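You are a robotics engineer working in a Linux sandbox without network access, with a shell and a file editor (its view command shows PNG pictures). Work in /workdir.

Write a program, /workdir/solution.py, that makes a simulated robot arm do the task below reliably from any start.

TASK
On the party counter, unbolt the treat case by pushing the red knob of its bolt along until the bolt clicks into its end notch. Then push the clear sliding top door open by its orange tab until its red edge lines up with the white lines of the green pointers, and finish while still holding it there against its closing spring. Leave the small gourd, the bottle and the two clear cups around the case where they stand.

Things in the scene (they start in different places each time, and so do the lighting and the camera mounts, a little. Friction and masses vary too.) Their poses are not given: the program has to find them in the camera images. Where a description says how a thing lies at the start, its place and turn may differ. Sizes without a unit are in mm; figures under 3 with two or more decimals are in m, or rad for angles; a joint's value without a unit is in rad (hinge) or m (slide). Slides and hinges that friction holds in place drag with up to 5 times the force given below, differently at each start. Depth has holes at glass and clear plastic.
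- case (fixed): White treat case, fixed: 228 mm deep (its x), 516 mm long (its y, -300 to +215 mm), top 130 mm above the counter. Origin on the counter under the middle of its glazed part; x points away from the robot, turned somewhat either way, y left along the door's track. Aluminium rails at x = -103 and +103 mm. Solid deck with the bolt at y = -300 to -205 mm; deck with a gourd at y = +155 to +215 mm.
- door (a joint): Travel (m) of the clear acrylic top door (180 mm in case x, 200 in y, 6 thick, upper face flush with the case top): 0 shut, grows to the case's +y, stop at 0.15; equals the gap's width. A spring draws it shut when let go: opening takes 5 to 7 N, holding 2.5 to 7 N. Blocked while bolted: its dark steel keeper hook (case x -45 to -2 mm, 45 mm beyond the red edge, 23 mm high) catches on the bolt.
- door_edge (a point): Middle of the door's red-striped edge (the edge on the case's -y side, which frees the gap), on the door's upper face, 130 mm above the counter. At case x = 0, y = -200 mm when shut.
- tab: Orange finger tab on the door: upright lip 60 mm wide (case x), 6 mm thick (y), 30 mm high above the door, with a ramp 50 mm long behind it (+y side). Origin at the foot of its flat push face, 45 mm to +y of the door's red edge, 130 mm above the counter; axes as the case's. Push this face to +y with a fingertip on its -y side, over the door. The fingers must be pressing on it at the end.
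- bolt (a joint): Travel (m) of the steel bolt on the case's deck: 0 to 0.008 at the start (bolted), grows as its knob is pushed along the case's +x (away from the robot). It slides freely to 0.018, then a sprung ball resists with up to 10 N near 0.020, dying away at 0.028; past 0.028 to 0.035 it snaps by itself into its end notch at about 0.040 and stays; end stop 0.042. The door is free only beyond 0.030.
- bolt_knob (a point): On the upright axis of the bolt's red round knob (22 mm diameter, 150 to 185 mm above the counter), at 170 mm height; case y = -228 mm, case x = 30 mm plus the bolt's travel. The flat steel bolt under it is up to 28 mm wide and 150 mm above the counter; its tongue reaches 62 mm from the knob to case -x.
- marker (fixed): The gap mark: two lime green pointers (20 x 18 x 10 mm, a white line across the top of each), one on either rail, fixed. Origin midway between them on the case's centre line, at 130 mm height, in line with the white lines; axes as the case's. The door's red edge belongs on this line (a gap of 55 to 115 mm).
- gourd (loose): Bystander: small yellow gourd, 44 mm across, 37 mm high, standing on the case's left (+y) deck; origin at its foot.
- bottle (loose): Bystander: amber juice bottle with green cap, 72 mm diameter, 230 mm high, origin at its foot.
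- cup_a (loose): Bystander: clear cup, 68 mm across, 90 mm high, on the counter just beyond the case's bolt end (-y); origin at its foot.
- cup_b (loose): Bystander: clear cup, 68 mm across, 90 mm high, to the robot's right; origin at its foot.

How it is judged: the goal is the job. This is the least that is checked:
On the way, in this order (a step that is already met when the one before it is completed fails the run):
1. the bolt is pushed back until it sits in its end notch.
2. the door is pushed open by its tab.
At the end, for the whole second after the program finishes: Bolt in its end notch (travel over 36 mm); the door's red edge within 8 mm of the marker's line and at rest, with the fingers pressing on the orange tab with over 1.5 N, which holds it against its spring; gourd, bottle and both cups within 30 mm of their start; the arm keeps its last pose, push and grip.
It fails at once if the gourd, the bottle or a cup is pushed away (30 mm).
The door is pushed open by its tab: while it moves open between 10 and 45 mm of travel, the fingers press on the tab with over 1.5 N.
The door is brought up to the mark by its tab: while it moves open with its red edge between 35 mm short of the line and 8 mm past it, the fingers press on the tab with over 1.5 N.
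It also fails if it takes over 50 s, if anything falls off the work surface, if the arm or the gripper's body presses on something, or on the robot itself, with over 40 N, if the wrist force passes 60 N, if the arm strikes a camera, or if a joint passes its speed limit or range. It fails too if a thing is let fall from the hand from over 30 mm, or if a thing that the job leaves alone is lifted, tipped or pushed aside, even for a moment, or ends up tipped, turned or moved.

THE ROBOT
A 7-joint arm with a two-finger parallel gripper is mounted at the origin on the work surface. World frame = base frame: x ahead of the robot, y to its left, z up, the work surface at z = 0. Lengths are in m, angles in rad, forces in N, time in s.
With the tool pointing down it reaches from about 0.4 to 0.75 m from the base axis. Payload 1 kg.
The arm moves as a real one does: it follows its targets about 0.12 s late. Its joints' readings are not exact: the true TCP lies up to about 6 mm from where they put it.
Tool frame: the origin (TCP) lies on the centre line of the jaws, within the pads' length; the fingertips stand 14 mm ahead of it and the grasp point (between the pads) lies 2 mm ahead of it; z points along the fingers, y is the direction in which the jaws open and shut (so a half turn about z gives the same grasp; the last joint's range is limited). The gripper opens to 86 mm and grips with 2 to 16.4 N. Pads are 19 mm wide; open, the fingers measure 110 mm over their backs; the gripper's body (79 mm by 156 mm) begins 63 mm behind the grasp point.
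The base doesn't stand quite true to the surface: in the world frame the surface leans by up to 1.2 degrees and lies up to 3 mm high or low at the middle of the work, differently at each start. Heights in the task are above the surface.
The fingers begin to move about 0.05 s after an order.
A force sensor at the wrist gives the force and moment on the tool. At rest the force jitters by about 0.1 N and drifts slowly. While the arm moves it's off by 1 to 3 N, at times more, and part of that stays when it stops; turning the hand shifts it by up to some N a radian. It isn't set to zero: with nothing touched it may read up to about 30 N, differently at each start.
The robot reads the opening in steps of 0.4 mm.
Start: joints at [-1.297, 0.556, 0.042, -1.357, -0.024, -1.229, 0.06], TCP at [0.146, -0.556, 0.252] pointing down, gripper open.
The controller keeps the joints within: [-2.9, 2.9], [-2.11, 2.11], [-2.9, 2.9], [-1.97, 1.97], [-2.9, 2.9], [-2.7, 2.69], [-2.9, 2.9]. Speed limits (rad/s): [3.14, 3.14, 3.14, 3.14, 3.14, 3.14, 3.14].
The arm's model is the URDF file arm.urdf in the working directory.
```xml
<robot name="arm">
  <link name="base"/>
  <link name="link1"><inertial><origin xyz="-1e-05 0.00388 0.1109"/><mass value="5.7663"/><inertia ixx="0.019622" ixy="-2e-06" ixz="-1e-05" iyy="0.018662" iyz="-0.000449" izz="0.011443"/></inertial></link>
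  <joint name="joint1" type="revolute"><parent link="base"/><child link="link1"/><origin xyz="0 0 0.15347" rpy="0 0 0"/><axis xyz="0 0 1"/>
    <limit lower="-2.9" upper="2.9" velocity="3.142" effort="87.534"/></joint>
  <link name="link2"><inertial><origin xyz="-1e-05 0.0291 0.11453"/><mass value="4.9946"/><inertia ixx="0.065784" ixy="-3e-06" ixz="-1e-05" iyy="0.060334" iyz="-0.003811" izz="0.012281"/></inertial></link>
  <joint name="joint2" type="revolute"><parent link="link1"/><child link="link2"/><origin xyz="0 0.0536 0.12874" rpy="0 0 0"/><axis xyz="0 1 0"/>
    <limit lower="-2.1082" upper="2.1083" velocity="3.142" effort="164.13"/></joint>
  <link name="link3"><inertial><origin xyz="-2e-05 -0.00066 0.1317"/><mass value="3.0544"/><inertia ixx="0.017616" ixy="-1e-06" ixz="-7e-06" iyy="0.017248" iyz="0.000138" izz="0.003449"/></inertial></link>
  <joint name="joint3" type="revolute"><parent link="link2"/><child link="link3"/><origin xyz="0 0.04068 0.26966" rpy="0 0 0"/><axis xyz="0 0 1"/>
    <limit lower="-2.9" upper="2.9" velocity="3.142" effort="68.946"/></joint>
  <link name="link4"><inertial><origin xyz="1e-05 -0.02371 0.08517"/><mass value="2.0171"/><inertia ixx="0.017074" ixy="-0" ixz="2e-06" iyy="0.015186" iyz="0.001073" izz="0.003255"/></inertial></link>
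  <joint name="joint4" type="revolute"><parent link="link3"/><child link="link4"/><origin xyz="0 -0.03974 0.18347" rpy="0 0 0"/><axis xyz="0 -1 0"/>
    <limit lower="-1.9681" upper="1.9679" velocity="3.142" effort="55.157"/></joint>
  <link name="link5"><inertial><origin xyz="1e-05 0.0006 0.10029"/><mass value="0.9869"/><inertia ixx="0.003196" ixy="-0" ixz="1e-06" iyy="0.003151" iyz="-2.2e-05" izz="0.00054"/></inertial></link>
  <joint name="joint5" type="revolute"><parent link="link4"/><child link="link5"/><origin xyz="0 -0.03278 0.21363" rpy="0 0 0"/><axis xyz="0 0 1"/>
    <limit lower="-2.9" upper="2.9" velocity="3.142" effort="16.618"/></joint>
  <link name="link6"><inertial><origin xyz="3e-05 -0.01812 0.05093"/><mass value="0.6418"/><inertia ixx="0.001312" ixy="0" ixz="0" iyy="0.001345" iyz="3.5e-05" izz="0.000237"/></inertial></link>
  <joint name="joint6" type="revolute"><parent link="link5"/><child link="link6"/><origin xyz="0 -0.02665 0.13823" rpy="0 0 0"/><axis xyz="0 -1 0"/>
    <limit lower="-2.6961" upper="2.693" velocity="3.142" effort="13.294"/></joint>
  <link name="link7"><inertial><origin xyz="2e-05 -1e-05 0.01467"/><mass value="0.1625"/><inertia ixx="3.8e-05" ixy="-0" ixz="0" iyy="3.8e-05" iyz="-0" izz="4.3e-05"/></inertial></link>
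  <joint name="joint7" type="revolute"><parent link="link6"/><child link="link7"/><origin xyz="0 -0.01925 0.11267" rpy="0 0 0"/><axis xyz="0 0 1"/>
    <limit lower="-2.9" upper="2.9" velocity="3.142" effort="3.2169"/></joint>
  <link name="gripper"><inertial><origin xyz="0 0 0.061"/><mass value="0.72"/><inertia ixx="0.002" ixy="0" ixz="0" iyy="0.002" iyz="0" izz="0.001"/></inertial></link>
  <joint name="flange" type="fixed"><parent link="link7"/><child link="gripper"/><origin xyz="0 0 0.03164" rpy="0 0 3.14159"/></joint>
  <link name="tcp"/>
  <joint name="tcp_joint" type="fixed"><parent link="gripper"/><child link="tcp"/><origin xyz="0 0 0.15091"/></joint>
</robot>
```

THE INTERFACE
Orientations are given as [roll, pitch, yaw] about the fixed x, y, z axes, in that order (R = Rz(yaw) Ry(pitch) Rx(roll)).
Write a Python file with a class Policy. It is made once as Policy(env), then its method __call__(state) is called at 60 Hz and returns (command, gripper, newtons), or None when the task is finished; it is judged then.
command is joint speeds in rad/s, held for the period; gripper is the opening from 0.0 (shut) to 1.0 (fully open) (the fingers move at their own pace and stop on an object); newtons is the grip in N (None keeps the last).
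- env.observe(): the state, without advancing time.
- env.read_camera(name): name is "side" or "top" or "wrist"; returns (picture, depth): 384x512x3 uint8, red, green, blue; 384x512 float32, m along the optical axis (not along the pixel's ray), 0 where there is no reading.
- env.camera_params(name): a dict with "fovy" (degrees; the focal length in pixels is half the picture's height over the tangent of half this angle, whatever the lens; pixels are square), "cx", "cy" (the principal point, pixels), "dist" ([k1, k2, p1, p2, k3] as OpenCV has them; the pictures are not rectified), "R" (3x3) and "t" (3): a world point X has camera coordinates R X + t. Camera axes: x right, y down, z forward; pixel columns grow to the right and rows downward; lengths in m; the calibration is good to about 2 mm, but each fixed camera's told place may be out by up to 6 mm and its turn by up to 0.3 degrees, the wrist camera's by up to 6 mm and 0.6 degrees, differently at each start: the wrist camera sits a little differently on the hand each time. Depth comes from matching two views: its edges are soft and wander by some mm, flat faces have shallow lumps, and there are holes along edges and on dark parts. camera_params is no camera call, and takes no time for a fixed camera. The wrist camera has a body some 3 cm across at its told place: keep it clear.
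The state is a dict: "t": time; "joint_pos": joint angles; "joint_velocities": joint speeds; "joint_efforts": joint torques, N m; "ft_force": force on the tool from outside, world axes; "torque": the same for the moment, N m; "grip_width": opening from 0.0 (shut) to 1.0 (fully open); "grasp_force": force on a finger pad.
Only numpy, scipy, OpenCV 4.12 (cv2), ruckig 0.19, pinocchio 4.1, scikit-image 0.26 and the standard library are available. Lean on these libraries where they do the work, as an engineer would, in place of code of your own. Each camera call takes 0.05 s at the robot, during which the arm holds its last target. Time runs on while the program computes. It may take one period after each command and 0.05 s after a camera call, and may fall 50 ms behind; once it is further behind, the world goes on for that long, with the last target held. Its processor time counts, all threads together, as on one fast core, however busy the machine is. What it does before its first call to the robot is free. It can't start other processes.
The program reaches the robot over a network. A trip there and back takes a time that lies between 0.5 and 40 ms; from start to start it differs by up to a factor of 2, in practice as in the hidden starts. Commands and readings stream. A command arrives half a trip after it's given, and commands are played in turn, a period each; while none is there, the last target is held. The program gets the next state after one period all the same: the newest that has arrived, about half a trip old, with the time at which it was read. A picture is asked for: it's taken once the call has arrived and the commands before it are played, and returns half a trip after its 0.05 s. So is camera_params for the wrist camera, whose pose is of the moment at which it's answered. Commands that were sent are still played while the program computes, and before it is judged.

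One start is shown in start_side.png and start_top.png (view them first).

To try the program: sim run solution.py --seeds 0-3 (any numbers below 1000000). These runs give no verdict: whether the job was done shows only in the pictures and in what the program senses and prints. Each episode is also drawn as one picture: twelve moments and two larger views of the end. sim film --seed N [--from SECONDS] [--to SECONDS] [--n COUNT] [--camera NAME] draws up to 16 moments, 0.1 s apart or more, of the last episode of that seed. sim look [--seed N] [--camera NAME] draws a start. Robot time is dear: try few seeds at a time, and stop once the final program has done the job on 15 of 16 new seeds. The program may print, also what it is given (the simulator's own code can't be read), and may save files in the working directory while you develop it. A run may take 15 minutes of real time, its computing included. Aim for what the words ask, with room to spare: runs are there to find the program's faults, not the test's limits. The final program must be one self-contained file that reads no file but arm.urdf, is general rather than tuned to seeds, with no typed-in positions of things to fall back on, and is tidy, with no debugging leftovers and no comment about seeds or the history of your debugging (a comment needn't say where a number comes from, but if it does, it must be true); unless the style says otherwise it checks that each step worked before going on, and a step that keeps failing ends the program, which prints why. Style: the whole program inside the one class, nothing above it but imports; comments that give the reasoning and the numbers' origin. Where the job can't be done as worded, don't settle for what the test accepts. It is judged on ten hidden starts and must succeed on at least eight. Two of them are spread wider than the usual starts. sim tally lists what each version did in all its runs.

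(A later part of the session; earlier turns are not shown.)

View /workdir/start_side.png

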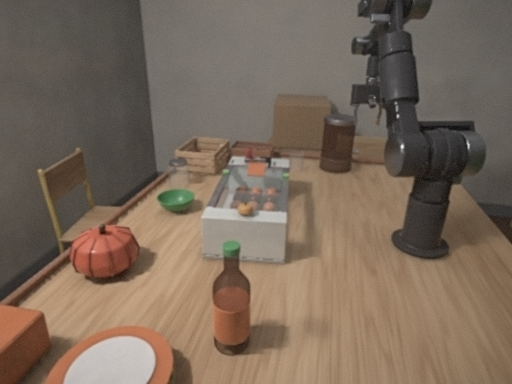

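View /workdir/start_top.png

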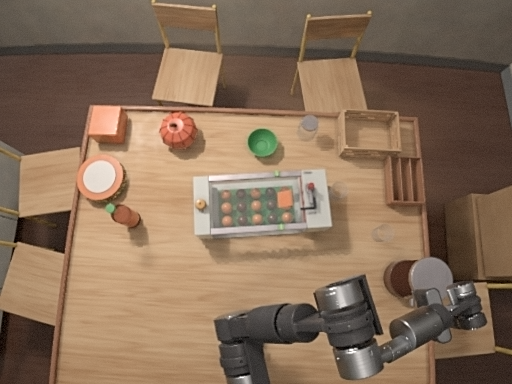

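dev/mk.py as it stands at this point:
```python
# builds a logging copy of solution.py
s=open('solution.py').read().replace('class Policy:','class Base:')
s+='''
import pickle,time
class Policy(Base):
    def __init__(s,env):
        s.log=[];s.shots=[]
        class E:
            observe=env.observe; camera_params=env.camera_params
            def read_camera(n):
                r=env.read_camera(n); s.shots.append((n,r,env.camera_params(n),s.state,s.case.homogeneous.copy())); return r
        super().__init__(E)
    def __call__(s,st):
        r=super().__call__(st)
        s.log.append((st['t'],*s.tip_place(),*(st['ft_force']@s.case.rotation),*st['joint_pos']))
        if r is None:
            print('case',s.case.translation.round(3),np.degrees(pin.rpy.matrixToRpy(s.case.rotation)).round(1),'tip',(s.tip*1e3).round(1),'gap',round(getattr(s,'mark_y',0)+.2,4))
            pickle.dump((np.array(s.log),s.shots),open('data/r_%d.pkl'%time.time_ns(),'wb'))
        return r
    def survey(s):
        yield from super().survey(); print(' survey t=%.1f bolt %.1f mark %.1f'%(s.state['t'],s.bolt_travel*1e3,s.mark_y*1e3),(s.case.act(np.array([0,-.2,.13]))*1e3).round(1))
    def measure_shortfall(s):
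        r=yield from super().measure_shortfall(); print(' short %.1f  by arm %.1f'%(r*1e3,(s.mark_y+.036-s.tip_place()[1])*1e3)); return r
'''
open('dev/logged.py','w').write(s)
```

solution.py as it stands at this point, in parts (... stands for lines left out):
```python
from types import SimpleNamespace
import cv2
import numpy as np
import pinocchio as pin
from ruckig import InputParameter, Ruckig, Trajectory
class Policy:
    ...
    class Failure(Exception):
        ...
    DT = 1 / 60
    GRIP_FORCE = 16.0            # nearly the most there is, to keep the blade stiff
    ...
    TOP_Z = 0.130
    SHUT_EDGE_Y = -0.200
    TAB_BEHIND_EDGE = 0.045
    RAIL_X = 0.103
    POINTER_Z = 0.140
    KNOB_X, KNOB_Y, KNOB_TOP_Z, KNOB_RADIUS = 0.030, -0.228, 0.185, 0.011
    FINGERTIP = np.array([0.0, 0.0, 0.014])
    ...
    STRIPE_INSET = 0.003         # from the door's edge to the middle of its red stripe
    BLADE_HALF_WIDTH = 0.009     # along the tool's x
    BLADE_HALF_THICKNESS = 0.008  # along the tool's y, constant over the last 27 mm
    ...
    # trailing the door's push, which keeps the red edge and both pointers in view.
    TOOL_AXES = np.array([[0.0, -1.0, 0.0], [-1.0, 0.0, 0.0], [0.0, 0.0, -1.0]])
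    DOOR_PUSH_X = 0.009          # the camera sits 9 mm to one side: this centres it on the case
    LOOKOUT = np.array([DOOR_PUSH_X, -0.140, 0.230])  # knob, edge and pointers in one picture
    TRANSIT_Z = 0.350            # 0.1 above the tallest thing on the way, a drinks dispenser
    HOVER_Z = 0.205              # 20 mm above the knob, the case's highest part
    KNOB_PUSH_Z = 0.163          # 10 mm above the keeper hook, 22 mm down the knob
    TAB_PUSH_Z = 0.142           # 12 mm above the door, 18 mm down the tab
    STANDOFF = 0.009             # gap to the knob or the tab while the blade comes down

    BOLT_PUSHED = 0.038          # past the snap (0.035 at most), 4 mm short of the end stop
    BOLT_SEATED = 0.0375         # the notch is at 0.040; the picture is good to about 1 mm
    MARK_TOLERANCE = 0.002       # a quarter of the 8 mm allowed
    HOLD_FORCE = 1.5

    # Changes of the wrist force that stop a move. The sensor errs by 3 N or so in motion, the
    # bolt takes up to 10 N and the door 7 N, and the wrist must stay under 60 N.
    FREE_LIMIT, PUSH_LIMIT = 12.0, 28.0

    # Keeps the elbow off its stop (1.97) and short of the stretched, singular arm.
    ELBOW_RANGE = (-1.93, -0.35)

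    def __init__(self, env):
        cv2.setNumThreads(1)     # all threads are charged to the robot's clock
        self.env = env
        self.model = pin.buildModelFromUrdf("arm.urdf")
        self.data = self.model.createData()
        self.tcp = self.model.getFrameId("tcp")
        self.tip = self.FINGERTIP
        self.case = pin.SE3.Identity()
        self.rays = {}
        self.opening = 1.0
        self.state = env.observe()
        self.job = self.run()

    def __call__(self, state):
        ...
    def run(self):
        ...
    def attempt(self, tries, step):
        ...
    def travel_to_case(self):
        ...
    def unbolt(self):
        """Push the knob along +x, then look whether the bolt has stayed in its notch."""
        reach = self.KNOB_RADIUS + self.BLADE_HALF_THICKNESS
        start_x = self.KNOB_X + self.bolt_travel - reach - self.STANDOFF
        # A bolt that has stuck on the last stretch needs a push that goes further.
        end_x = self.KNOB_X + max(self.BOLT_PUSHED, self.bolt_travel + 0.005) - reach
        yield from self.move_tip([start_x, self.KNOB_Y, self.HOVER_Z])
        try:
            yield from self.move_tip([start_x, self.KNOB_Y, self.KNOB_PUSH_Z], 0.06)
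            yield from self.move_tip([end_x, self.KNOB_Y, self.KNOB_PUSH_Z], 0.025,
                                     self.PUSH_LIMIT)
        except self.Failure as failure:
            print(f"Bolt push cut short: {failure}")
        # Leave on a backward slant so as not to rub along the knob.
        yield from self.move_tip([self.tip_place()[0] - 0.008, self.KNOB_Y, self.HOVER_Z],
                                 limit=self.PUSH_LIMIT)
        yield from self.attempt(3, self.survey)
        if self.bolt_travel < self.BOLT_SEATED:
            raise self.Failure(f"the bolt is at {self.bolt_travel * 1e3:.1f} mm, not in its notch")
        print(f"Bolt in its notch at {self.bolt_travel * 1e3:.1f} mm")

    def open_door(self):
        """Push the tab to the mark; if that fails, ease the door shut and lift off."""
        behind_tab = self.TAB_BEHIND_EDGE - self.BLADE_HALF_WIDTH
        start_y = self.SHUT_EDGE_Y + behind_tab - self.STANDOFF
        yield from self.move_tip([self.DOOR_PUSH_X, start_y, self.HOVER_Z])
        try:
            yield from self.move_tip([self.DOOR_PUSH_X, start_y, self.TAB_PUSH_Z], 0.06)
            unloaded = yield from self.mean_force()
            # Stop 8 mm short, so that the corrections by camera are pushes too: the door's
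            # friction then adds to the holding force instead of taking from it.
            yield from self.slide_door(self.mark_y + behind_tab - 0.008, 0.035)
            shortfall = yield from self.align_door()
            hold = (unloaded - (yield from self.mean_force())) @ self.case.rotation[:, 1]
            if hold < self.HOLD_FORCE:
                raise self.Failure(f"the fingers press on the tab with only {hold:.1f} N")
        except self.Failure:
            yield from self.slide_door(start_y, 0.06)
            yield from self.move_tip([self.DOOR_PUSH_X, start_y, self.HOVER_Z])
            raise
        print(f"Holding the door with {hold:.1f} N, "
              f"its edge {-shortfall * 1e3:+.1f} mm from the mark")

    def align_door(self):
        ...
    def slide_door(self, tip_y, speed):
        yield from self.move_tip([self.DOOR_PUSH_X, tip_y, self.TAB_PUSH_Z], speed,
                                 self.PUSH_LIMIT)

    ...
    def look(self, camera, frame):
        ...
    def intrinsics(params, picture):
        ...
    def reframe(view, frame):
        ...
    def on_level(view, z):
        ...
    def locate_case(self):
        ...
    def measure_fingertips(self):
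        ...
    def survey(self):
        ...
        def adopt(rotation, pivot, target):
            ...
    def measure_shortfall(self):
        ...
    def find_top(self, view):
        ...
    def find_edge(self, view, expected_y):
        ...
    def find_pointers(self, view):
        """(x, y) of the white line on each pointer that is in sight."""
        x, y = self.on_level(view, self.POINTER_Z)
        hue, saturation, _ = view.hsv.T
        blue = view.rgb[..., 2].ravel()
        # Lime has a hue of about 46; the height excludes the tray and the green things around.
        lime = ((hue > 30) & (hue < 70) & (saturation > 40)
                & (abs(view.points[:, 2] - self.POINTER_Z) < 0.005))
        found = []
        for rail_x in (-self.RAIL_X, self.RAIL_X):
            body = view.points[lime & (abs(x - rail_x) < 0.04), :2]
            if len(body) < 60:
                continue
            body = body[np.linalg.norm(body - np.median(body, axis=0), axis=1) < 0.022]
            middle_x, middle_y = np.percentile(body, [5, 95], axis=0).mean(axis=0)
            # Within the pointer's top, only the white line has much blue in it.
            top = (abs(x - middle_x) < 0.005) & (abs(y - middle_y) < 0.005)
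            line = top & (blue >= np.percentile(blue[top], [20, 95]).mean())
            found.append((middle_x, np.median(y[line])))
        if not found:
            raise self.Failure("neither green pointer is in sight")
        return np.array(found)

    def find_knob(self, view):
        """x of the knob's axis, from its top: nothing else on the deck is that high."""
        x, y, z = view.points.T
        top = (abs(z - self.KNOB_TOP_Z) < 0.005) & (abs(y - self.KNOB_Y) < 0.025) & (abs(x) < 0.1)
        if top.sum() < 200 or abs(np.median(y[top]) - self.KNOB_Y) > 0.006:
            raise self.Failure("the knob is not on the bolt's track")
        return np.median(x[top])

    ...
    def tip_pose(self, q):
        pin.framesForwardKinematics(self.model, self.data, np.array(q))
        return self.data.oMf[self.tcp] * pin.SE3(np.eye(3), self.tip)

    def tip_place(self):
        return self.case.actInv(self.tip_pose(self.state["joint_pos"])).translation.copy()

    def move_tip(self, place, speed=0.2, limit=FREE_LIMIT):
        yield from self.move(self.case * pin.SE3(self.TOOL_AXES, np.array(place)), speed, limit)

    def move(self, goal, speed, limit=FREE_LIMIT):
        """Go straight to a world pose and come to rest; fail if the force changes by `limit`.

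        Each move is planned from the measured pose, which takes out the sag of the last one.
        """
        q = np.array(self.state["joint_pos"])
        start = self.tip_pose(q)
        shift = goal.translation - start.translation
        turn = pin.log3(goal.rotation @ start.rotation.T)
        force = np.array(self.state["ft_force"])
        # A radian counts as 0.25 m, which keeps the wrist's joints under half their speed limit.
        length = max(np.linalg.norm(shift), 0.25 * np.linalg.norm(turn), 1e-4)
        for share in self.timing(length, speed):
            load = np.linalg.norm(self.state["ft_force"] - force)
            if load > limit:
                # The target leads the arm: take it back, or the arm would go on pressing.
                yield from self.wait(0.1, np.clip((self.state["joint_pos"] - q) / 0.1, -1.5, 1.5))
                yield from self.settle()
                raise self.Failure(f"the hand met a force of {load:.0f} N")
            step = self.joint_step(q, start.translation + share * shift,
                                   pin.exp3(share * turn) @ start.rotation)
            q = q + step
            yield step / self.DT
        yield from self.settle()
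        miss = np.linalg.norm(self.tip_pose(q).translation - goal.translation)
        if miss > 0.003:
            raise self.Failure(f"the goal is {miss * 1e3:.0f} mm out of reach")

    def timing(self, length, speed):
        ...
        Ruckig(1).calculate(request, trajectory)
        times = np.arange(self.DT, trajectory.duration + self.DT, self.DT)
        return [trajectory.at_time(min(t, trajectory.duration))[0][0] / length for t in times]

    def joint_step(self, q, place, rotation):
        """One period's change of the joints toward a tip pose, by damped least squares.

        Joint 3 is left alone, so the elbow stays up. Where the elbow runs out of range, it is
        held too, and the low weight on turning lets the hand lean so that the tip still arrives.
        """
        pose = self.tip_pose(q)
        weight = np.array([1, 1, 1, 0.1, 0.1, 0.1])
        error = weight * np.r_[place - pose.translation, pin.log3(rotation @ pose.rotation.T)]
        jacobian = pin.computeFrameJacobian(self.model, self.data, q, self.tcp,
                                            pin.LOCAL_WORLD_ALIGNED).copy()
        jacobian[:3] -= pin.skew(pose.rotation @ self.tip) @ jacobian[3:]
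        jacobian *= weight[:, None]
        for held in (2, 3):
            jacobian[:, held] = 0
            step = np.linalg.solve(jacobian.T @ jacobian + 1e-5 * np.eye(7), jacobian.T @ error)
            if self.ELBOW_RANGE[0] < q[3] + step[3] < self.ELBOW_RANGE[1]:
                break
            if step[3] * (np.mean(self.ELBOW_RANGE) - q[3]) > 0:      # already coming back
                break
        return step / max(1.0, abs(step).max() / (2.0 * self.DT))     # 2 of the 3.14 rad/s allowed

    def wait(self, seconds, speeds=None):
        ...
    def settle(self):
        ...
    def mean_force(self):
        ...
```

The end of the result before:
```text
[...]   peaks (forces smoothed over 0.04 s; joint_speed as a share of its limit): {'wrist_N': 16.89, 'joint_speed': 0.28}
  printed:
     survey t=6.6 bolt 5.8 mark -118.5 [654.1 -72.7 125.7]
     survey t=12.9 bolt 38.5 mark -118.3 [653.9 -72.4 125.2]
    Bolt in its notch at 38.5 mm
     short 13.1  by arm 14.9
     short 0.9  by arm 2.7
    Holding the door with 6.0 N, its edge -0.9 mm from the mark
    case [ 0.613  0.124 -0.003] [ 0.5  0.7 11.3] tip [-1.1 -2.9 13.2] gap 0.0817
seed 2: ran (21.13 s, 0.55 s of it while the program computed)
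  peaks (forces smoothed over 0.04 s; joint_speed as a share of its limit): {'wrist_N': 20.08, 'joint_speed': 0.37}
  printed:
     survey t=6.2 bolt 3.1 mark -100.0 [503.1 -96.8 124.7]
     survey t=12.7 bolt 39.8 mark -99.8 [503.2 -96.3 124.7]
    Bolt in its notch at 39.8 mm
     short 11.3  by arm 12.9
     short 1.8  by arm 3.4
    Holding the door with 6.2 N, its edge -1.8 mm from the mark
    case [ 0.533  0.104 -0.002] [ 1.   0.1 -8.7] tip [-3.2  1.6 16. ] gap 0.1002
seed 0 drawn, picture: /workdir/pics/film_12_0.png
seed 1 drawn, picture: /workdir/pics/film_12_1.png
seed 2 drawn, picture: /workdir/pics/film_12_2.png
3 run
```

```bash
cd /workdir; python -c "import matplotlib" ; cat > dev/p.py <<'E'
import pickle,glob,numpy as np,cv2,sys
np.set_printoptions(precision=1,suppress=True,linewidth=160)
fs=sorted(glob.glob('data/r_*'))[-int(sys.argv[1]):]
rows=[]
for fn in fs:
    L,sh=pickle.load(open(fn,'rb'))
    c=np.full((384,1024,3),255,'u1');t=L[:,0];F=L[:,4:7]-L[np.searchsorted(t,7.0),4:7]
    X=lambda t:(t-6)/17*1024
    for f in range(-25,11,5):cv2.line(c,(0,100-f*10),(1024,100-f*10),(220,)*3)
    for k,col in enumerate([(0,0,255),(0,160,0),(255,0,0)]):
        cv2.polylines(c,[np.c_[X(t),100-F[:,k]*10].astype('i4')],False,col)
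    rows.append(np.hstack([c,sh[-1][1][0][...,::-1]]))
    if len(sys.argv)>2 and fn==fs[0]:
        for r,f in zip(L[::6],F[::6]):
            if r[3]<.17: print('%.2f'%r[0],r[1:4]*1e3,f)
cv2.imwrite('/tmp/a.png',np.vstack(rows))
E
python dev/p.py 3 v
```

View /tmp/a.png

View /workdir/pics/film_12_0.png

```text
8.69 [   8.  -227.3  166.2] [ 0.2 -0.8 -1.1]
8.79 [   7.5 -227.3  162.6] [ 0.5 -0.5 -1. ]
8.89 [   7.8 -227.9  162.6] [ 0.1 -0.9 -0.5]
8.99 [   8.  -227.5  162.5] [ 0.2 -0.5 -0.7]
9.09 [   7.9 -227.9  162.6] [ 0.2 -0.8 -0.7]
9.19 [   8.  -227.7  161.5] [ 0.4 -0.7 -0.2]
9.29 [   9.4 -228.1  160.2] [ 0.3 -0.1 -0.9]
9.39 [  12.5 -229.9  161.5] [-0.1 -0.8 -0.8]
9.49 [  15.3 -230.1  161.9] [ 0.1 -0.6 -1. ]
9.59 [  17.3 -230.1  161.9] [-0.9 -0.9 -0.5]
9.69 [  20.2 -229.8  162. ] [-0.5 -1.6 -0.6]
9.79 [  23.2 -229.3  162.3] [-1.2 -1.9 -0.3]
9.89 [  26.  -228.9  162.4] [-1.1 -1.8 -0.9]
9.99 [  27.2 -228.8  162.5] [-3.5 -1.6 -0.6]
10.09 [  27.5 -228.9  162.5] [-6.9 -0.8  1.9]
10.19 [  27.7 -228.9  162.6] [-9.9  0.2  3.8]
10.29 [  27.8 -228.9  162.6] [-12.6   0.4   5. ]
10.39 [  28.2 -228.9  162.6] [-15.5   1.6   6.3]
10.49 [  38.7 -229.   162.5] [-0.6 -1.3 -1.1]
10.59 [  45.5 -227.6  163.1] [ 0.6 -0.7 -0.7]
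10.69 [  47.4 -228.4  163.2] [ 0.1 -0.9 -0.7]
10.79 [  48.6 -228.7  162.5] [ 0.3 -0.7 -0.6]
10.89 [  48.6 -228.6  162.6] [ 0.3 -0.6 -0.7]
10.99 [  48.6 -228.8  162.9] [ 0.4 -0.9 -0.7]
11.09 [  48.5 -228.6  162.8] [ 0.3 -0.8 -0.7]
11.19 [  47.5 -228.4  163.3] [ 0.3 -0.6 -0.5]
11.29 [  44.7 -227.5  166.7] [ 0.1 -0.4 -2. ]
14.65 [   9.1 -172.6  168.7] [ 0.3 -0.9 -0.4]
14.75 [   9.1 -172.9  162.7] [ 0.6 -0.9 -0.8]
14.85 [   9.  -173.2  156.7] [ 0.4 -0.5  0.1]
14.95 [   9.  -173.5  150.8] [-0.2 -0.9 -0.8]
15.05 [   8.7 -173.7  145. ] [ 0.3 -0.6 -0.7]
15.15 [   8.4 -173.8  141.7] [ 0.  -1.1 -0.8]
15.25 [   8.9 -174.   141.9] [ 0.3 -0.8 -0.6]
15.35 [   8.9 -173.9  141.6] [ 0.4 -0.9 -0.7]
15.45 [   9.  -174.   141.8] [ 0.3 -1.  -0.5]
15.55 [   8.9 -173.9  141.6] [ 0.3 -0.8 -0.6]
15.65 [   8.3 -173.8  141. ] [ 0.1 -0.8 -0.7]
15.75 [   7.3 -172.2  139.5] [ 0.1 -0.8 -1.2]
15.85 [   7.5 -167.4  138.4] [ 0.1 -0.8 -0.5]
15.95 [   7.5 -165.7  138.1] [ 1.2 -4.6 -4. ]
16.05 [   7.2 -164.8  139.1] [ 1.1 -6.5 -5.6]
16.15 [   7.1 -160.1  139.6] [ 1.  -5.6 -5.2]
16.25 [   7.1 -156.6  139.6] [ 1.2 -5.6 -5.8]
16.35 [   7.2 -153.4  139.5] [ 1.1 -6.2 -5.7]
16.45 [   7.2 -149.8  139.5] [ 1.5 -5.9 -5.9]
16.55 [   7.2 -146.5  139.5] [ 1.3 -6.  -5.9]
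16.65 [   7.2 -143.2  139.8] [ 1.2 -6.1 -5.4]
16.75 [   7.2 -139.8  139.7] [ 1.1 -6.  -5.3]
16.85 [   7.3 -136.3  139.7] [ 1.6 -6.2 -6.1]
16.95 [   7.3 -132.9  139.7] [ 1.4 -6.3 -5.5]
17.05 [   7.4 -129.5  139.7] [ 1.7 -6.3 -6. ]
17.15 [   7.4 -126.2  139.8] [ 1.9 -5.9 -5.8]
17.25 [   7.4 -122.8  139.9] [ 1.4 -6.3 -6. ]
17.35 [   7.4 -119.4  139.9] [ 1.6 -6.7 -6.5]
17.45 [   7.4 -116.   139.9] [ 1.7 -6.4 -5.7]
17.55 [   7.5 -112.6  139.9] [ 1.9 -6.3 -6.6]
17.65 [   7.5 -109.2  139.8] [ 1.5 -6.7 -6.4]
17.75 [   7.5 -105.8  139.9] [ 1.7 -6.3 -5.8]
17.85 [   7.5 -102.5  140. ] [ 2.1 -6.5 -5.7]
17.95 [  7.5 -99.1 140. ] [ 1.6 -6.4 -6.3]
18.05 [  7.6 -97.2 140. ] [ 1.6 -6.1 -6.1]
18.15 [  7.5 -97.2 140.2] [ 1.4 -5.9 -5.4]
18.31 [  7.5 -97.2 140.2] [ 1.3 -6.3 -5.3]
18.41 [  7.5 -97.2 140.2] [ 1.3 -6.2 -5.2]
18.51 [  7.5 -97.  140.2] [ 1.1 -6.8 -5.4]
18.61 [  7.5 -95.7 140.2] [ 1.2 -6.6 -5.9]
18.71 [  7.5 -93.9 140.2] [ 1.4 -7.1 -6.4]
18.81 [  7.5 -92.6 140.5] [ 1.1 -6.8 -6.3]
18.91 [  7.5 -91.2 140.5] [ 1.  -7.2 -6.6]
19.01 [  7.5 -89.7 140.6] [ 0.7 -7.  -6.4]
19.11 [  7.5 -88.3 140.8] [ 0.4 -7.1 -6.6]
19.21 [  7.5 -86.9 140.9] [ 0.2 -7.  -6.4]
19.31 [  7.5 -85.5 141. ] [ 0.4 -7.  -6.5]
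19.41 [  7.6 -84.9 141.1] [ 0.4 -6.7 -6.5]
19.51 [  7.6 -84.9 141.1] [ 0.4 -6.8 -6.5]
19.67 [  7.6 -84.9 141.1] [ 0.3 -6.8 -6.5]
Traceback (most recent call last):
  File "<string>", line 1, in <module>
    import matplotlib
ModuleNotFoundError: No module named 'matplotlib'
```

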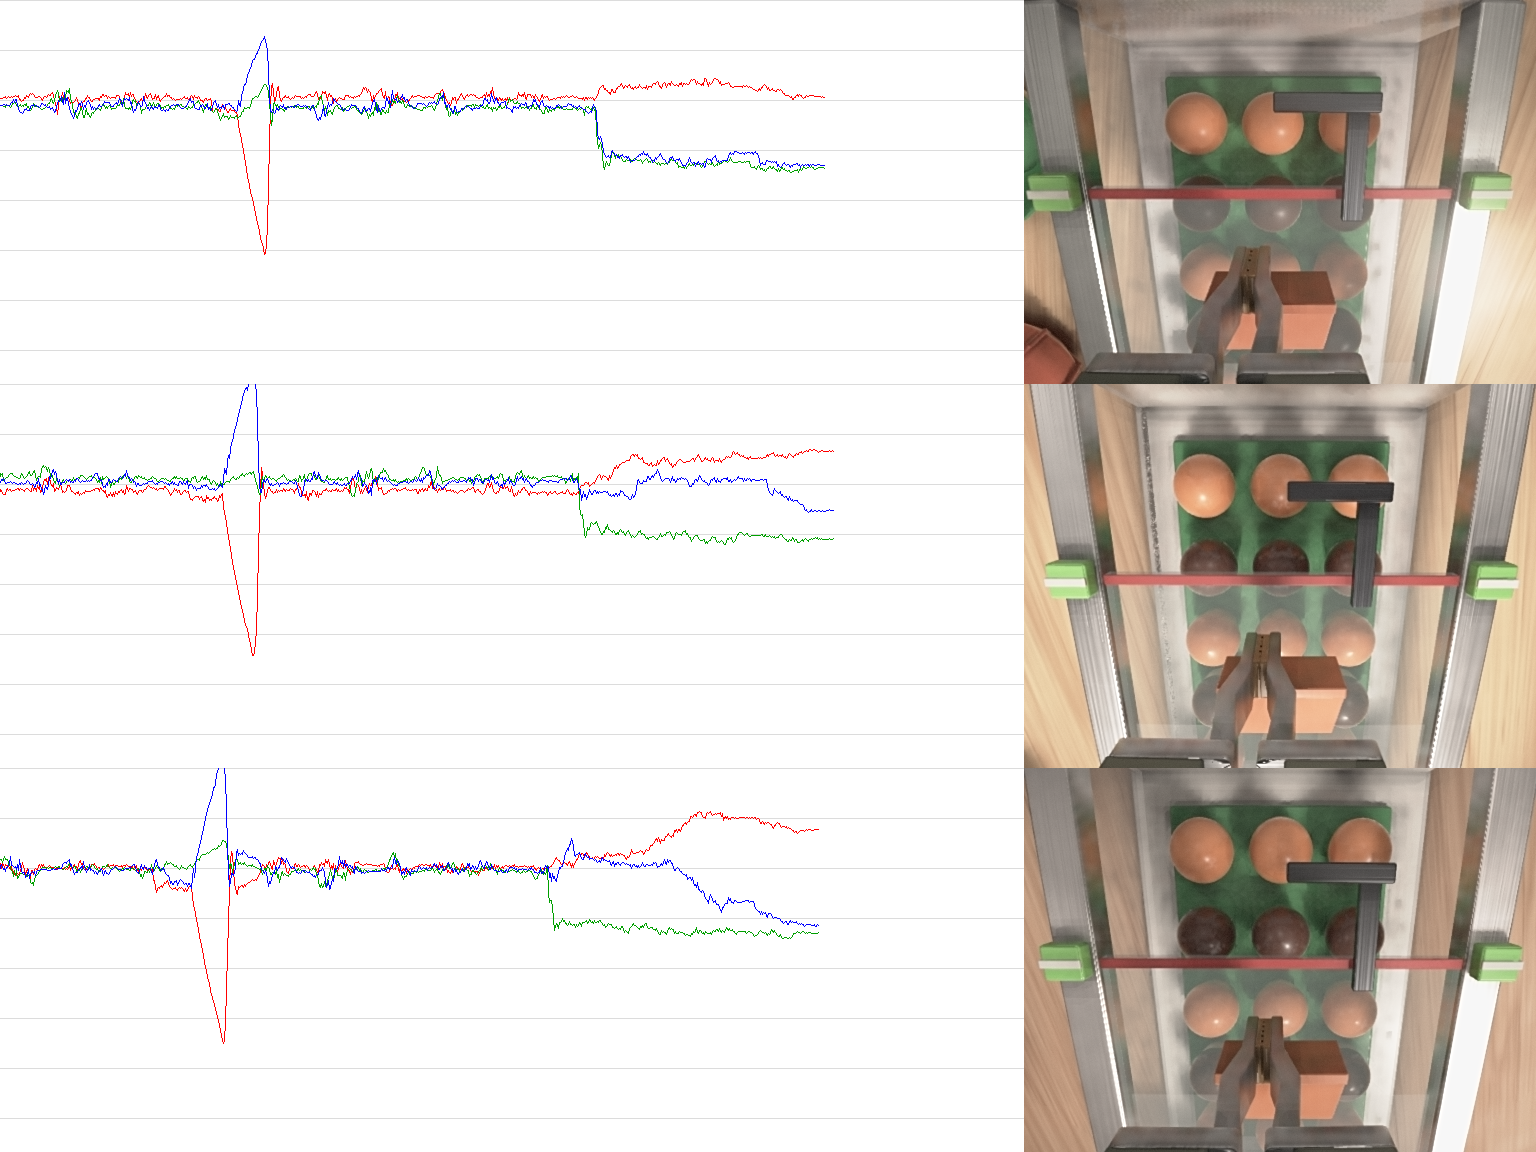

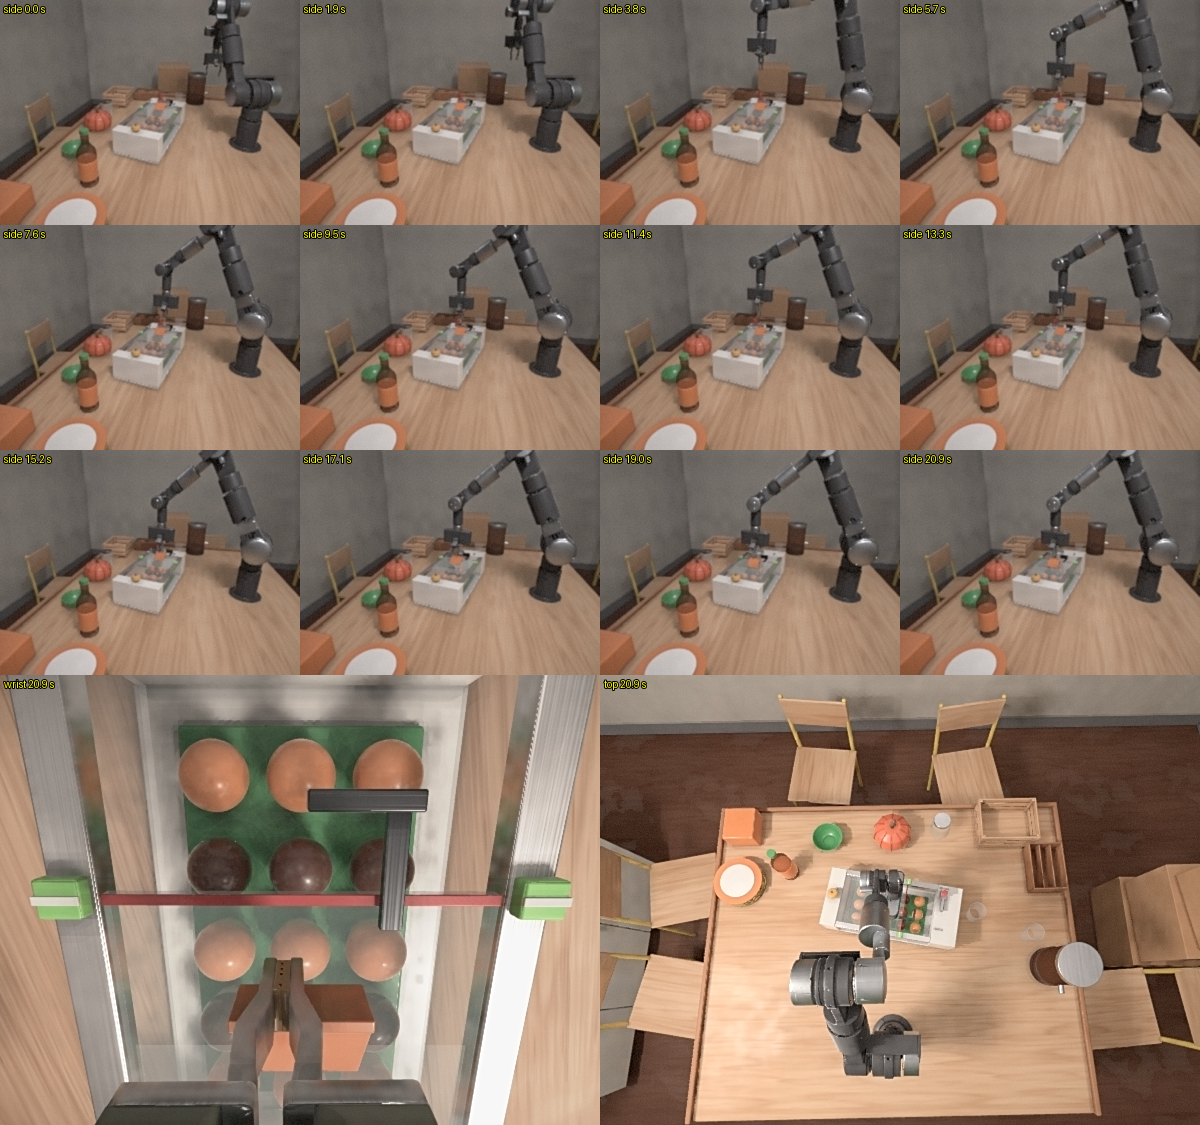

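```bash
cd /workdir; python - <<'E'
s=open('solution.py').read()
def rep(a,b):
    global s
    assert s.count(a)==1,a
    s=s.replace(a,b)
rep('''    TAB_PUSH_Z = 0.142           # 12 mm above the door, 18 mm down the tab''','''    TAB_PUSH_Z = 0.144           # 14 mm above the door, 16 mm down the tab''')
rep('''    # Changes of the wrist force that stop a move. The sensor errs by 3 N or so in motion, the
    # bolt takes up to 10 N and the door 7 N, and the wrist must stay under 60 N.
    FREE_LIMIT, PUSH_LIMIT = 12.0, 28.0
''','''    # Loads on the hand that stop a move. The sensor errs by 3 N or so in motion; the bolt's
    # detent, rubbing included, loads the wrist with about 20 N; 60 N must never be reached.
    FREE_LIMIT, PUSH_LIMIT = 12.0, 36.0
''')
rep('''        self.state = env.observe()
''','''        self.bolt_travel = self.mark_y = None
        self.state = env.observe()
        self.unloaded = np.array(self.state["ft_force"])
''')
rep('''            yield from self.move_tip([end_x, self.KNOB_Y, self.KNOB_PUSH_Z], 0.025,
                                     self.PUSH_LIMIT)
''','''            yield from self.push_knob(end_x)
''')
rep('''                                 limit=self.PUSH_LIMIT)
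''','''                                 touching=True)
''')
rep('''    def open_door(self):''','''    def push_knob(self, end_x):
        """The arm gives by nearly 1 mm per N, so a stiff detent can stall it: then add steps."""
        goal_x = end_x
        for _ in range(4):
            yield from self.move_tip([goal_x, self.KNOB_Y, self.KNOB_PUSH_Z], 0.025, touching=True)
            reached_x = self.tip_place()[0]
            if reached_x > end_x - 0.005:
                return
            goal_x = reached_x + 0.005

    def open_door(self):''')
rep('''            unloaded = yield from self.mean_force()''','''            self.unloaded = yield from self.mean_force()''')
rep('''hold = (unloaded - (yield''','''hold = (self.unloaded - (yield''')
rep('''self.TAB_PUSH_Z], speed,
                                 self.PUSH_LIMIT)''','''self.TAB_PUSH_Z], speed, touching=True)''')
rep('''speed=0.2, limit=FREE_LIMIT):''','''speed=0.2, touching=False):''')
rep('''np.array(place)), speed, limit)''','''np.array(place)), speed, touching)''')
rep('''    def move(self, goal, speed, limit=FREE_LIMIT):
        """Go straight to a world pose and come to rest; fail if the force changes by `limit`.

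        Each move is planned from the measured pose, which takes out the sag of the last one.
''','''    def move(self, goal, speed, touching=False):
        """Go straight to a world pose and come to rest; fail if the hand meets too much force.

        Each move is planned from the measured pose, which takes out the sag of the last one.
        The force sensor drifts, so it is zeroed anew before each move through free air.
''')
rep('''        force = np.array(self.state["ft_force"])
''','''        if not touching:
            self.unloaded = np.array(self.state["ft_force"])
''')
rep('''- force)
            if load > limit:''','''- self.unloaded)
            if load > (self.PUSH_LIMIT if touching else self.FREE_LIMIT):''')
open('solution.py','w').write(s)
E
cat > dev/off.py <<'E'
import sys;sys.path.insert(0,'.')
import pickle,glob,numpy as np,pinocchio as pin
from solution import Policy
np.set_printoptions(precision=1,suppress=True,linewidth=170)
class E:
    def observe(s):return s.sh[3]
    def read_camera(s,n):return s.sh[1]
    def camera_params(s,n):return s.sh[2]
for fn in sorted(glob.glob('data/r_*'))[-int(sys.argv[1]):]:
    L,sh=pickle.load(open(fn,'rb'));e=E();e.sh=sh[0];P=Policy(e)
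    for k in (3,-1):
        e.sh=sh[k];v=P.look('wrist',pin.SE3(sh[-1][4]));x,y,z=v.points.T
        h,S,V=v.hsv.T.astype(int);pt=P.find_pointers(v)
        g=(abs(abs(x)-.103)<.007)&(abs(abs(y-pt[0,1])-.0055)<.0015)&(abs(z-.14)<.004)
        sl,ey=P.find_edge(v,-.2 if k==3 else pt[0,1]);r=(abs(y-ey-sl*x-.003)<.0012)&(x>-.03)&(x<.085)&(abs(z-.13)<.006)
        print(k,'ptr',(pt*1e3).ravel(),'green H',np.percentile(h[g],[5,95]),'S',np.percentile(S[g],[5,50]),'red H',np.percentile((h[r]+90)%180-90,[5,95]),'S',np.percentile(S[r],[5,50]),'V',np.median(V[r]),end=' ')
        if k==3:
            t=(abs(z-.185)<.005)&(abs(y+.228)<.025)&(abs(x)<.1);t2=t&(z>np.median(z[t])-.001)
            print('knob',np.array([np.median(x[t]),np.percentile(x[t],[2,98]).mean(),np.percentile(x[t2],[2,98]).mean(),np.median(z[t])+.03])*1e3-30,t.sum())
        else: print()
E
python dev/off.py 3
cat > dev/ik.py <<'E'
import sys;sys.path.insert(0,'.')
import numpy as np,pinocchio as pin
from solution import Policy
np.set_printoptions(precision=2,suppress=True,linewidth=170)
class E:
    def observe(s):return dict(joint_pos=np.array([-1.297,0.556,0.042,-1.357,-0.024,-1.229,0.06]),ft_force=np.zeros(3),joint_velocities=np.zeros(7))
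for cx,cy,yaw in [(x,y,w) for x in(.40,.45,.68) for y in(-.08,.2) for w in(-.45,.45)]:
    P=Policy(E());P.case=pin.SE3(pin.rpy.rpyToMatrix(0,0,yaw),np.array([cx,cy,0]));Q=[];T=[];vm=0
    def g():
        yield from P.travel_to_case()
        for p in([0,-.228,.205],[0,-.228,.163],[.05,-.228,.163],P.LOOKOUT,[.009,-.173,.144],[.009,-.05,.144]): yield from P.move_tip(p)
    msg=''
    try:
        for v in g():
            P.state['joint_pos']=P.state['joint_pos']+v/60;Q.append(P.state['joint_pos']);vm=max(vm,abs(v).max());T.append(np.degrees(np.arccos(min(1,-P.tip_pose(Q[-1]).rotation[2,2]))))
    except P.Failure as f: msg=f
    print(cx,cy,yaw,np.min(Q,0),np.max(Q,0),'v%.2f tilt %.1f'%(vm,max(T)),msg)
E
python dev/ik.py
```

```text
3 ptr [-102.4 -117.6  102.4 -118.9] green H [39. 47.] S [44. 63.] red H [1. 2.] S [111. 118.] V 153.0 knob [ 38.5  39.3  39.6 184.7] 1107
-1 ptr [-102.4 -119.1  102.1 -119.4] green H [40. 47.] S [45. 81.] red H [1. 2.] S [127. 135.] V 161.5 
3 ptr [-102.1 -100.1  102.1  -99.5] green H [45. 48.] S [74.5 88. ] red H [1. 2.] S [118. 123.] V 147.0 knob [ 39.8  40.2  40.3 184.6] 1082
-1 ptr [-102.  -101.   102.5 -100.7] green H [45.  47.8] S [89. 95.] red H [1. 2.] S [115. 121.] V 204.0 
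3 ptr [-102.6  -88.7  102.6  -88.8] green H [43. 48.] S [42. 66.] red H [1. 1.] S [122. 128.] V 146.0 knob [ 38.9  39.7  39.9 184.7] 1103
-1 ptr [-102.9  -89.6  102.4  -89.8] green H [45. 48.] S [77.9 94. ] red H [1. 2.] S [122. 133.] V 140.0 
0.4 -0.08 -0.45 [-1.3   0.13  0.04 -1.93 -0.02 -1.52  0.06] [-0.31  0.56  0.04 -1.12  0.02 -0.89  1.75] v1.59 tilt 5.6 the goal is 3 mm out of reach
0.4 -0.08 0.45 [-1.3   0.29  0.04 -1.91 -0.03 -1.52  0.06] [-0.25  0.68  0.04 -1.12 -0.01 -0.82  0.92] v0.83 tilt 0.0 
0.4 0.2 -0.45 [-1.3  -0.09  0.04 -1.93 -0.02 -1.52  0.06] [ 0.23  0.56  0.04 -1.12  0.02 -1.13  2.29] v1.72 tilt 6.5 the goal is 5 mm out of reach
0.4 0.2 0.45 [-1.3   0.07  0.04 -1.87 -0.03 -1.52  0.06] [ 0.38  0.57  0.04 -1.12 -0.   -0.83  1.55] v1.05 tilt 0.0 
0.45 -0.08 -0.45 [-1.3   0.21  0.04 -1.9  -0.02 -1.52  0.06] [-0.27  0.56  0.04 -1.12 -0.01 -0.82  1.81] v1.54 tilt 0.0 
0.45 -0.08 0.45 [-1.3   0.34  0.04 -1.76 -0.03 -1.52  0.06] [-0.23  0.78  0.04 -1.12 -0.01 -0.88  0.95] v0.79 tilt 0.0 
0.45 0.2 -0.45 [-1.3  -0.01  0.04 -1.93 -0.02 -1.52  0.06] [ 0.2   0.56  0.04 -1.12  0.03 -1.    2.27] v1.59 tilt 9.6 the goal is 7 mm out of reach
0.45 0.2 0.45 [-1.3   0.13  0.04 -1.72 -0.03 -1.52  0.06] [ 0.34  0.66  0.04 -1.12 -0.01 -0.89  1.51] v0.98 tilt 0.0 
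0.68 -0.08 -0.45 [-1.3   0.41  0.04 -1.36 -0.03 -1.71  0.06] [-0.17  0.9   0.04 -0.68 -0.02 -1.17  1.89] v1.22 tilt 0.0 
0.68 -0.08 0.45 [-1.3   0.45  0.04 -1.36 -0.05 -1.84  0.06] [-0.23  0.91  0.04 -0.41 -0.02 -1.23  0.9 ] v2.00 tilt 12.9 the goal is 8 mm out of reach
0.68 0.2 -0.45 [-1.3   0.23  0.04 -1.52 -0.03 -1.63  0.06] [ 0.24  0.88  0.04 -0.86 -0.01 -1.06  2.3 ] v1.24 tilt 0.0 
0.68 0.2 0.45 [-1.3   0.31  0.04 -1.42 -0.05 -1.84  0.06] [ 0.13  0.9   0.04 -0.41 -0.01 -1.23  1.27] v2.00 tilt 9.3 the goal is 6 mm out of reach
```

```bash
cd /workdir; python - <<'E'
s=open('solution.py').read()
def rep(a,b):
    global s
    assert s.count(a)==1,a
    s=s.replace(a,b)
rep("(-1.93, -0.35)","(-1.93, -0.5)")
rep("        return np.median(x[top])","        return np.percentile(x[top], [2, 98]).mean()")
rep("(saturation > 40)","(saturation > 35)")
a=s.index("        for held in (2, 3):");b=s.index("        return step / max(")
s=s[:a]+'''
        def solve(wanted):
            return np.linalg.solve(jacobian.T @ jacobian + 1e-6 * np.eye(7), jacobian.T @ wanted)

        jacobian[:, 2] = 0
        step = solve(error)
        elbow = np.clip(step[3], *np.subtract(self.ELBOW_RANGE, q[3]))
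        if elbow != step[3]:
            error -= jacobian[:, 3] * elbow
            jacobian[:, 3] = 0
            step = solve(error)
            step[3] = elbow
'''+s[b:]
rep("[1, 1, 1, 0.1, 0.1, 0.1]","[1, 1, 1, 0.03, 0.03, 0.03]")
rep('''Where the elbow runs out of range, it is
        held too, and the low weight on turning lets the hand lean so that the tip still arrives.''','''Where the elbow runs out of range it is
        stopped, and the low weight on turning lets the hand lean so that the tip still arrives.''')
open('solution.py','w').write(s)
E
python dev/ik.py; python dev/mk.py; sim run dev/logged.py --seeds 3,11,17,18,21 || sim run dev/logged.py --seeds 17-21
```

```text
0.4 -0.08 -0.45 [-1.3   0.13  0.04 -1.93 -0.02 -1.52  0.06] [-0.31  0.56  0.04 -1.12  0.02 -0.89  1.74] v1.59 tilt 6.2 
0.4 -0.08 0.45 [-1.3   0.29  0.04 -1.91 -0.03 -1.52  0.06] [-0.25  0.68  0.04 -1.12 -0.01 -0.82  0.92] v0.83 tilt 0.0 
0.4 0.2 -0.45 [-1.3  -0.09  0.04 -1.93 -0.02 -1.52  0.06] [ 0.39  0.56  0.04 -1.12  0.06 -0.88  2.45] v1.72 tilt 26.4 
0.4 0.2 0.45 [-1.3   0.07  0.04 -1.87 -0.03 -1.52  0.06] [ 0.38  0.57  0.04 -1.12 -0.   -0.83  1.55] v1.05 tilt 0.0 
0.45 -0.08 -0.45 [-1.3   0.21  0.04 -1.9  -0.02 -1.52  0.06] [-0.27  0.56  0.04 -1.12 -0.01 -0.82  1.81] v1.54 tilt 0.0 
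0.45 -0.08 0.45 [-1.3   0.34  0.04 -1.76 -0.03 -1.52  0.06] [-0.23  0.78  0.04 -1.12 -0.01 -0.88  0.95] v0.79 tilt 0.0 
0.45 0.2 -0.45 [-1.3  -0.01  0.04 -1.93 -0.02 -1.52  0.06] [ 0.35  0.56  0.04 -1.12  0.04 -0.83  2.43] v1.59 tilt 15.2 
0.45 0.2 0.45 [-1.3   0.13  0.04 -1.72 -0.03 -1.52  0.06] [ 0.34  0.66  0.04 -1.12 -0.01 -0.89  1.51] v0.98 tilt 0.0 
0.68 -0.08 -0.45 [-1.3   0.41  0.04 -1.36 -0.03 -1.71  0.06] [-0.17  0.9   0.04 -0.68 -0.02 -1.17  1.89] v1.22 tilt 0.0 
0.68 -0.08 0.45 [-1.3   0.45  0.04 -1.36 -0.07 -1.79  0.06] [-0.15  1.13  0.04 -0.5  -0.02 -1.18  1.  ] v2.00 tilt 19.1 
0.68 0.2 -0.45 [-1.3   0.23  0.04 -1.52 -0.03 -1.63  0.06] [ 0.24  0.88  0.04 -0.86 -0.01 -1.06  2.3 ] v1.24 tilt 0.0 
0.68 0.2 0.45 [-1.3   0.31  0.04 -1.42 -0.06 -1.79  0.06] [ 0.24  1.13  0.04 -0.5  -0.01 -1.23  1.39] v2.00 tilt 11.8 
seed 3: ran (19.96 s, 0.23 s of it while the program computed)
  peaks (forces smoothed over 0.04 s; joint_speed as a share of its limit): {'wrist_N': 20.21, 'joint_speed': 0.32}
  printed:
     survey t=5.7 bolt 1.7 mark -117.5 [ 540.  -145.   126.2]
     survey t=12.1 bolt 41.1 mark -117.2 [ 540.3 -144.9  126.2]
    Bolt in its notch at 41.1 mm
     short 9.7  by arm 12.1
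     short 1.9  by arm 4.1
    Holding the door with 6.1 N, its edge -1.9 mm from the mark
    case [ 0.534  0.056 -0.002] [ 0.6 -1.6  2.8] tip [ 1.5  1.1 12.7] gap 0.0828
seed 11: ran (21.08 s, 0.27 s of it while the program computed)
  peaks (forces smoothed over 0.04 s; joint_speed as a share of its limit): {'wrist_N': 19.49, 'joint_speed': 0.4}
  printed:
     survey t=5.8 bolt 0.5 mark -87.3 [ 424.  -155.7  121.4]
     survey t=12.3 bolt 39.0 mark -87.2 [ 423.4 -155.4  121.2]
    Bolt in its notch at 39.0 mm
     short 11.2  by arm 13.0
     short 1.4  by arm 3.1
    Holding the door with 6.3 N, its edge -1.4 mm from the mark
    case [ 0.458  0.041 -0.009] [-0.  -0.1 -9.9] tip [-3.9  2.5 17.1] gap 0.1128
seed 17: ran (20.09 s, 0.55 s of it while the program computed)
  peaks (forces smoothed over 0.04 s; joint_speed as a share of its limit): {'wrist_N': 18.39, 'joint_speed': 0.36}
  printed:
     survey t=5.9 bolt 4.3 mark -120.8 [ 424.8 -249.3  129.1]
     survey t=12.3 bolt 37.9 mark -120.5 [ 424.9 -249.4  129.1]
    Bolt in its notch at 37.9 mm
     short 10.2  by arm 12.0
     short 0.3  by arm 1.8
    Holding the door with 5.9 N, its edge -0.3 mm from the mark
    case [ 0.434 -0.047  0.002] [ 1.  -0.1 -2.5] tip [ 5.3  0.  10.8] gap 0.0795
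seed 18: ran (20.48 s, 0.25 s of it while the program computed)
  peaks (forces smoothed over 0.04 s; joint_speed as a share of its limit): {'wrist_N': 18.85, 'joint_speed': 0.39}
  printed:
     survey t=6.0 bolt 4.6 mark -110.1 [457.7 -76.9 132. ]
     survey t=12.3 bolt 38.9 mark -109.9 [457.7 -76.6 131.9]
    Bolt in its notch at 38.9 mm
     short 11.8  by arm 13.5
     short 1.6  by arm 3.2
    Holding the door with 6.1 N, its edge -1.6 mm from the mark
    case [0.491 0.122 0.004] [ 0.5 -0.9 -9. ] tip [-2.   1.7 10.7] gap 0.0901
seed 21: ran (21.49 s, 0.22 s of it while the program computed)
  peaks (forces smoothed over 0.04 s; joint_speed as a share of its limit): {'wrist_N': 15.38, 'joint_speed': 0.34}
  printed:
     survey t=6.1 bolt 2.2 mark -85.1 [615.3 -90.3 128.8]
     survey t=12.5 bolt 40.9 mark -84.6 [616.  -90.3 128.8]
    Bolt in its notch at 40.9 mm
     short 12.1  by arm 13.9
     short 0.7  by arm 2.7
    Holding the door with 6.6 N, its edge -0.7 mm from the mark
    case [ 0.642  0.107 -0.003] [-0.5  1.2 -8.4] tip [ 3.2  1.3 13.6] gap 0.1154
seed 3 drawn, picture: /workdir/pics/film_17_3.png
seed 11 drawn, picture: /workdir/pics/film_17_11.png
seed 17 drawn, picture: /workdir/pics/film_17_17.png
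seed 18 drawn, picture: /workdir/pics/film_17_18.png
seed 21 drawn, picture: /workdir/pics/film_17_21.png
5 run
```

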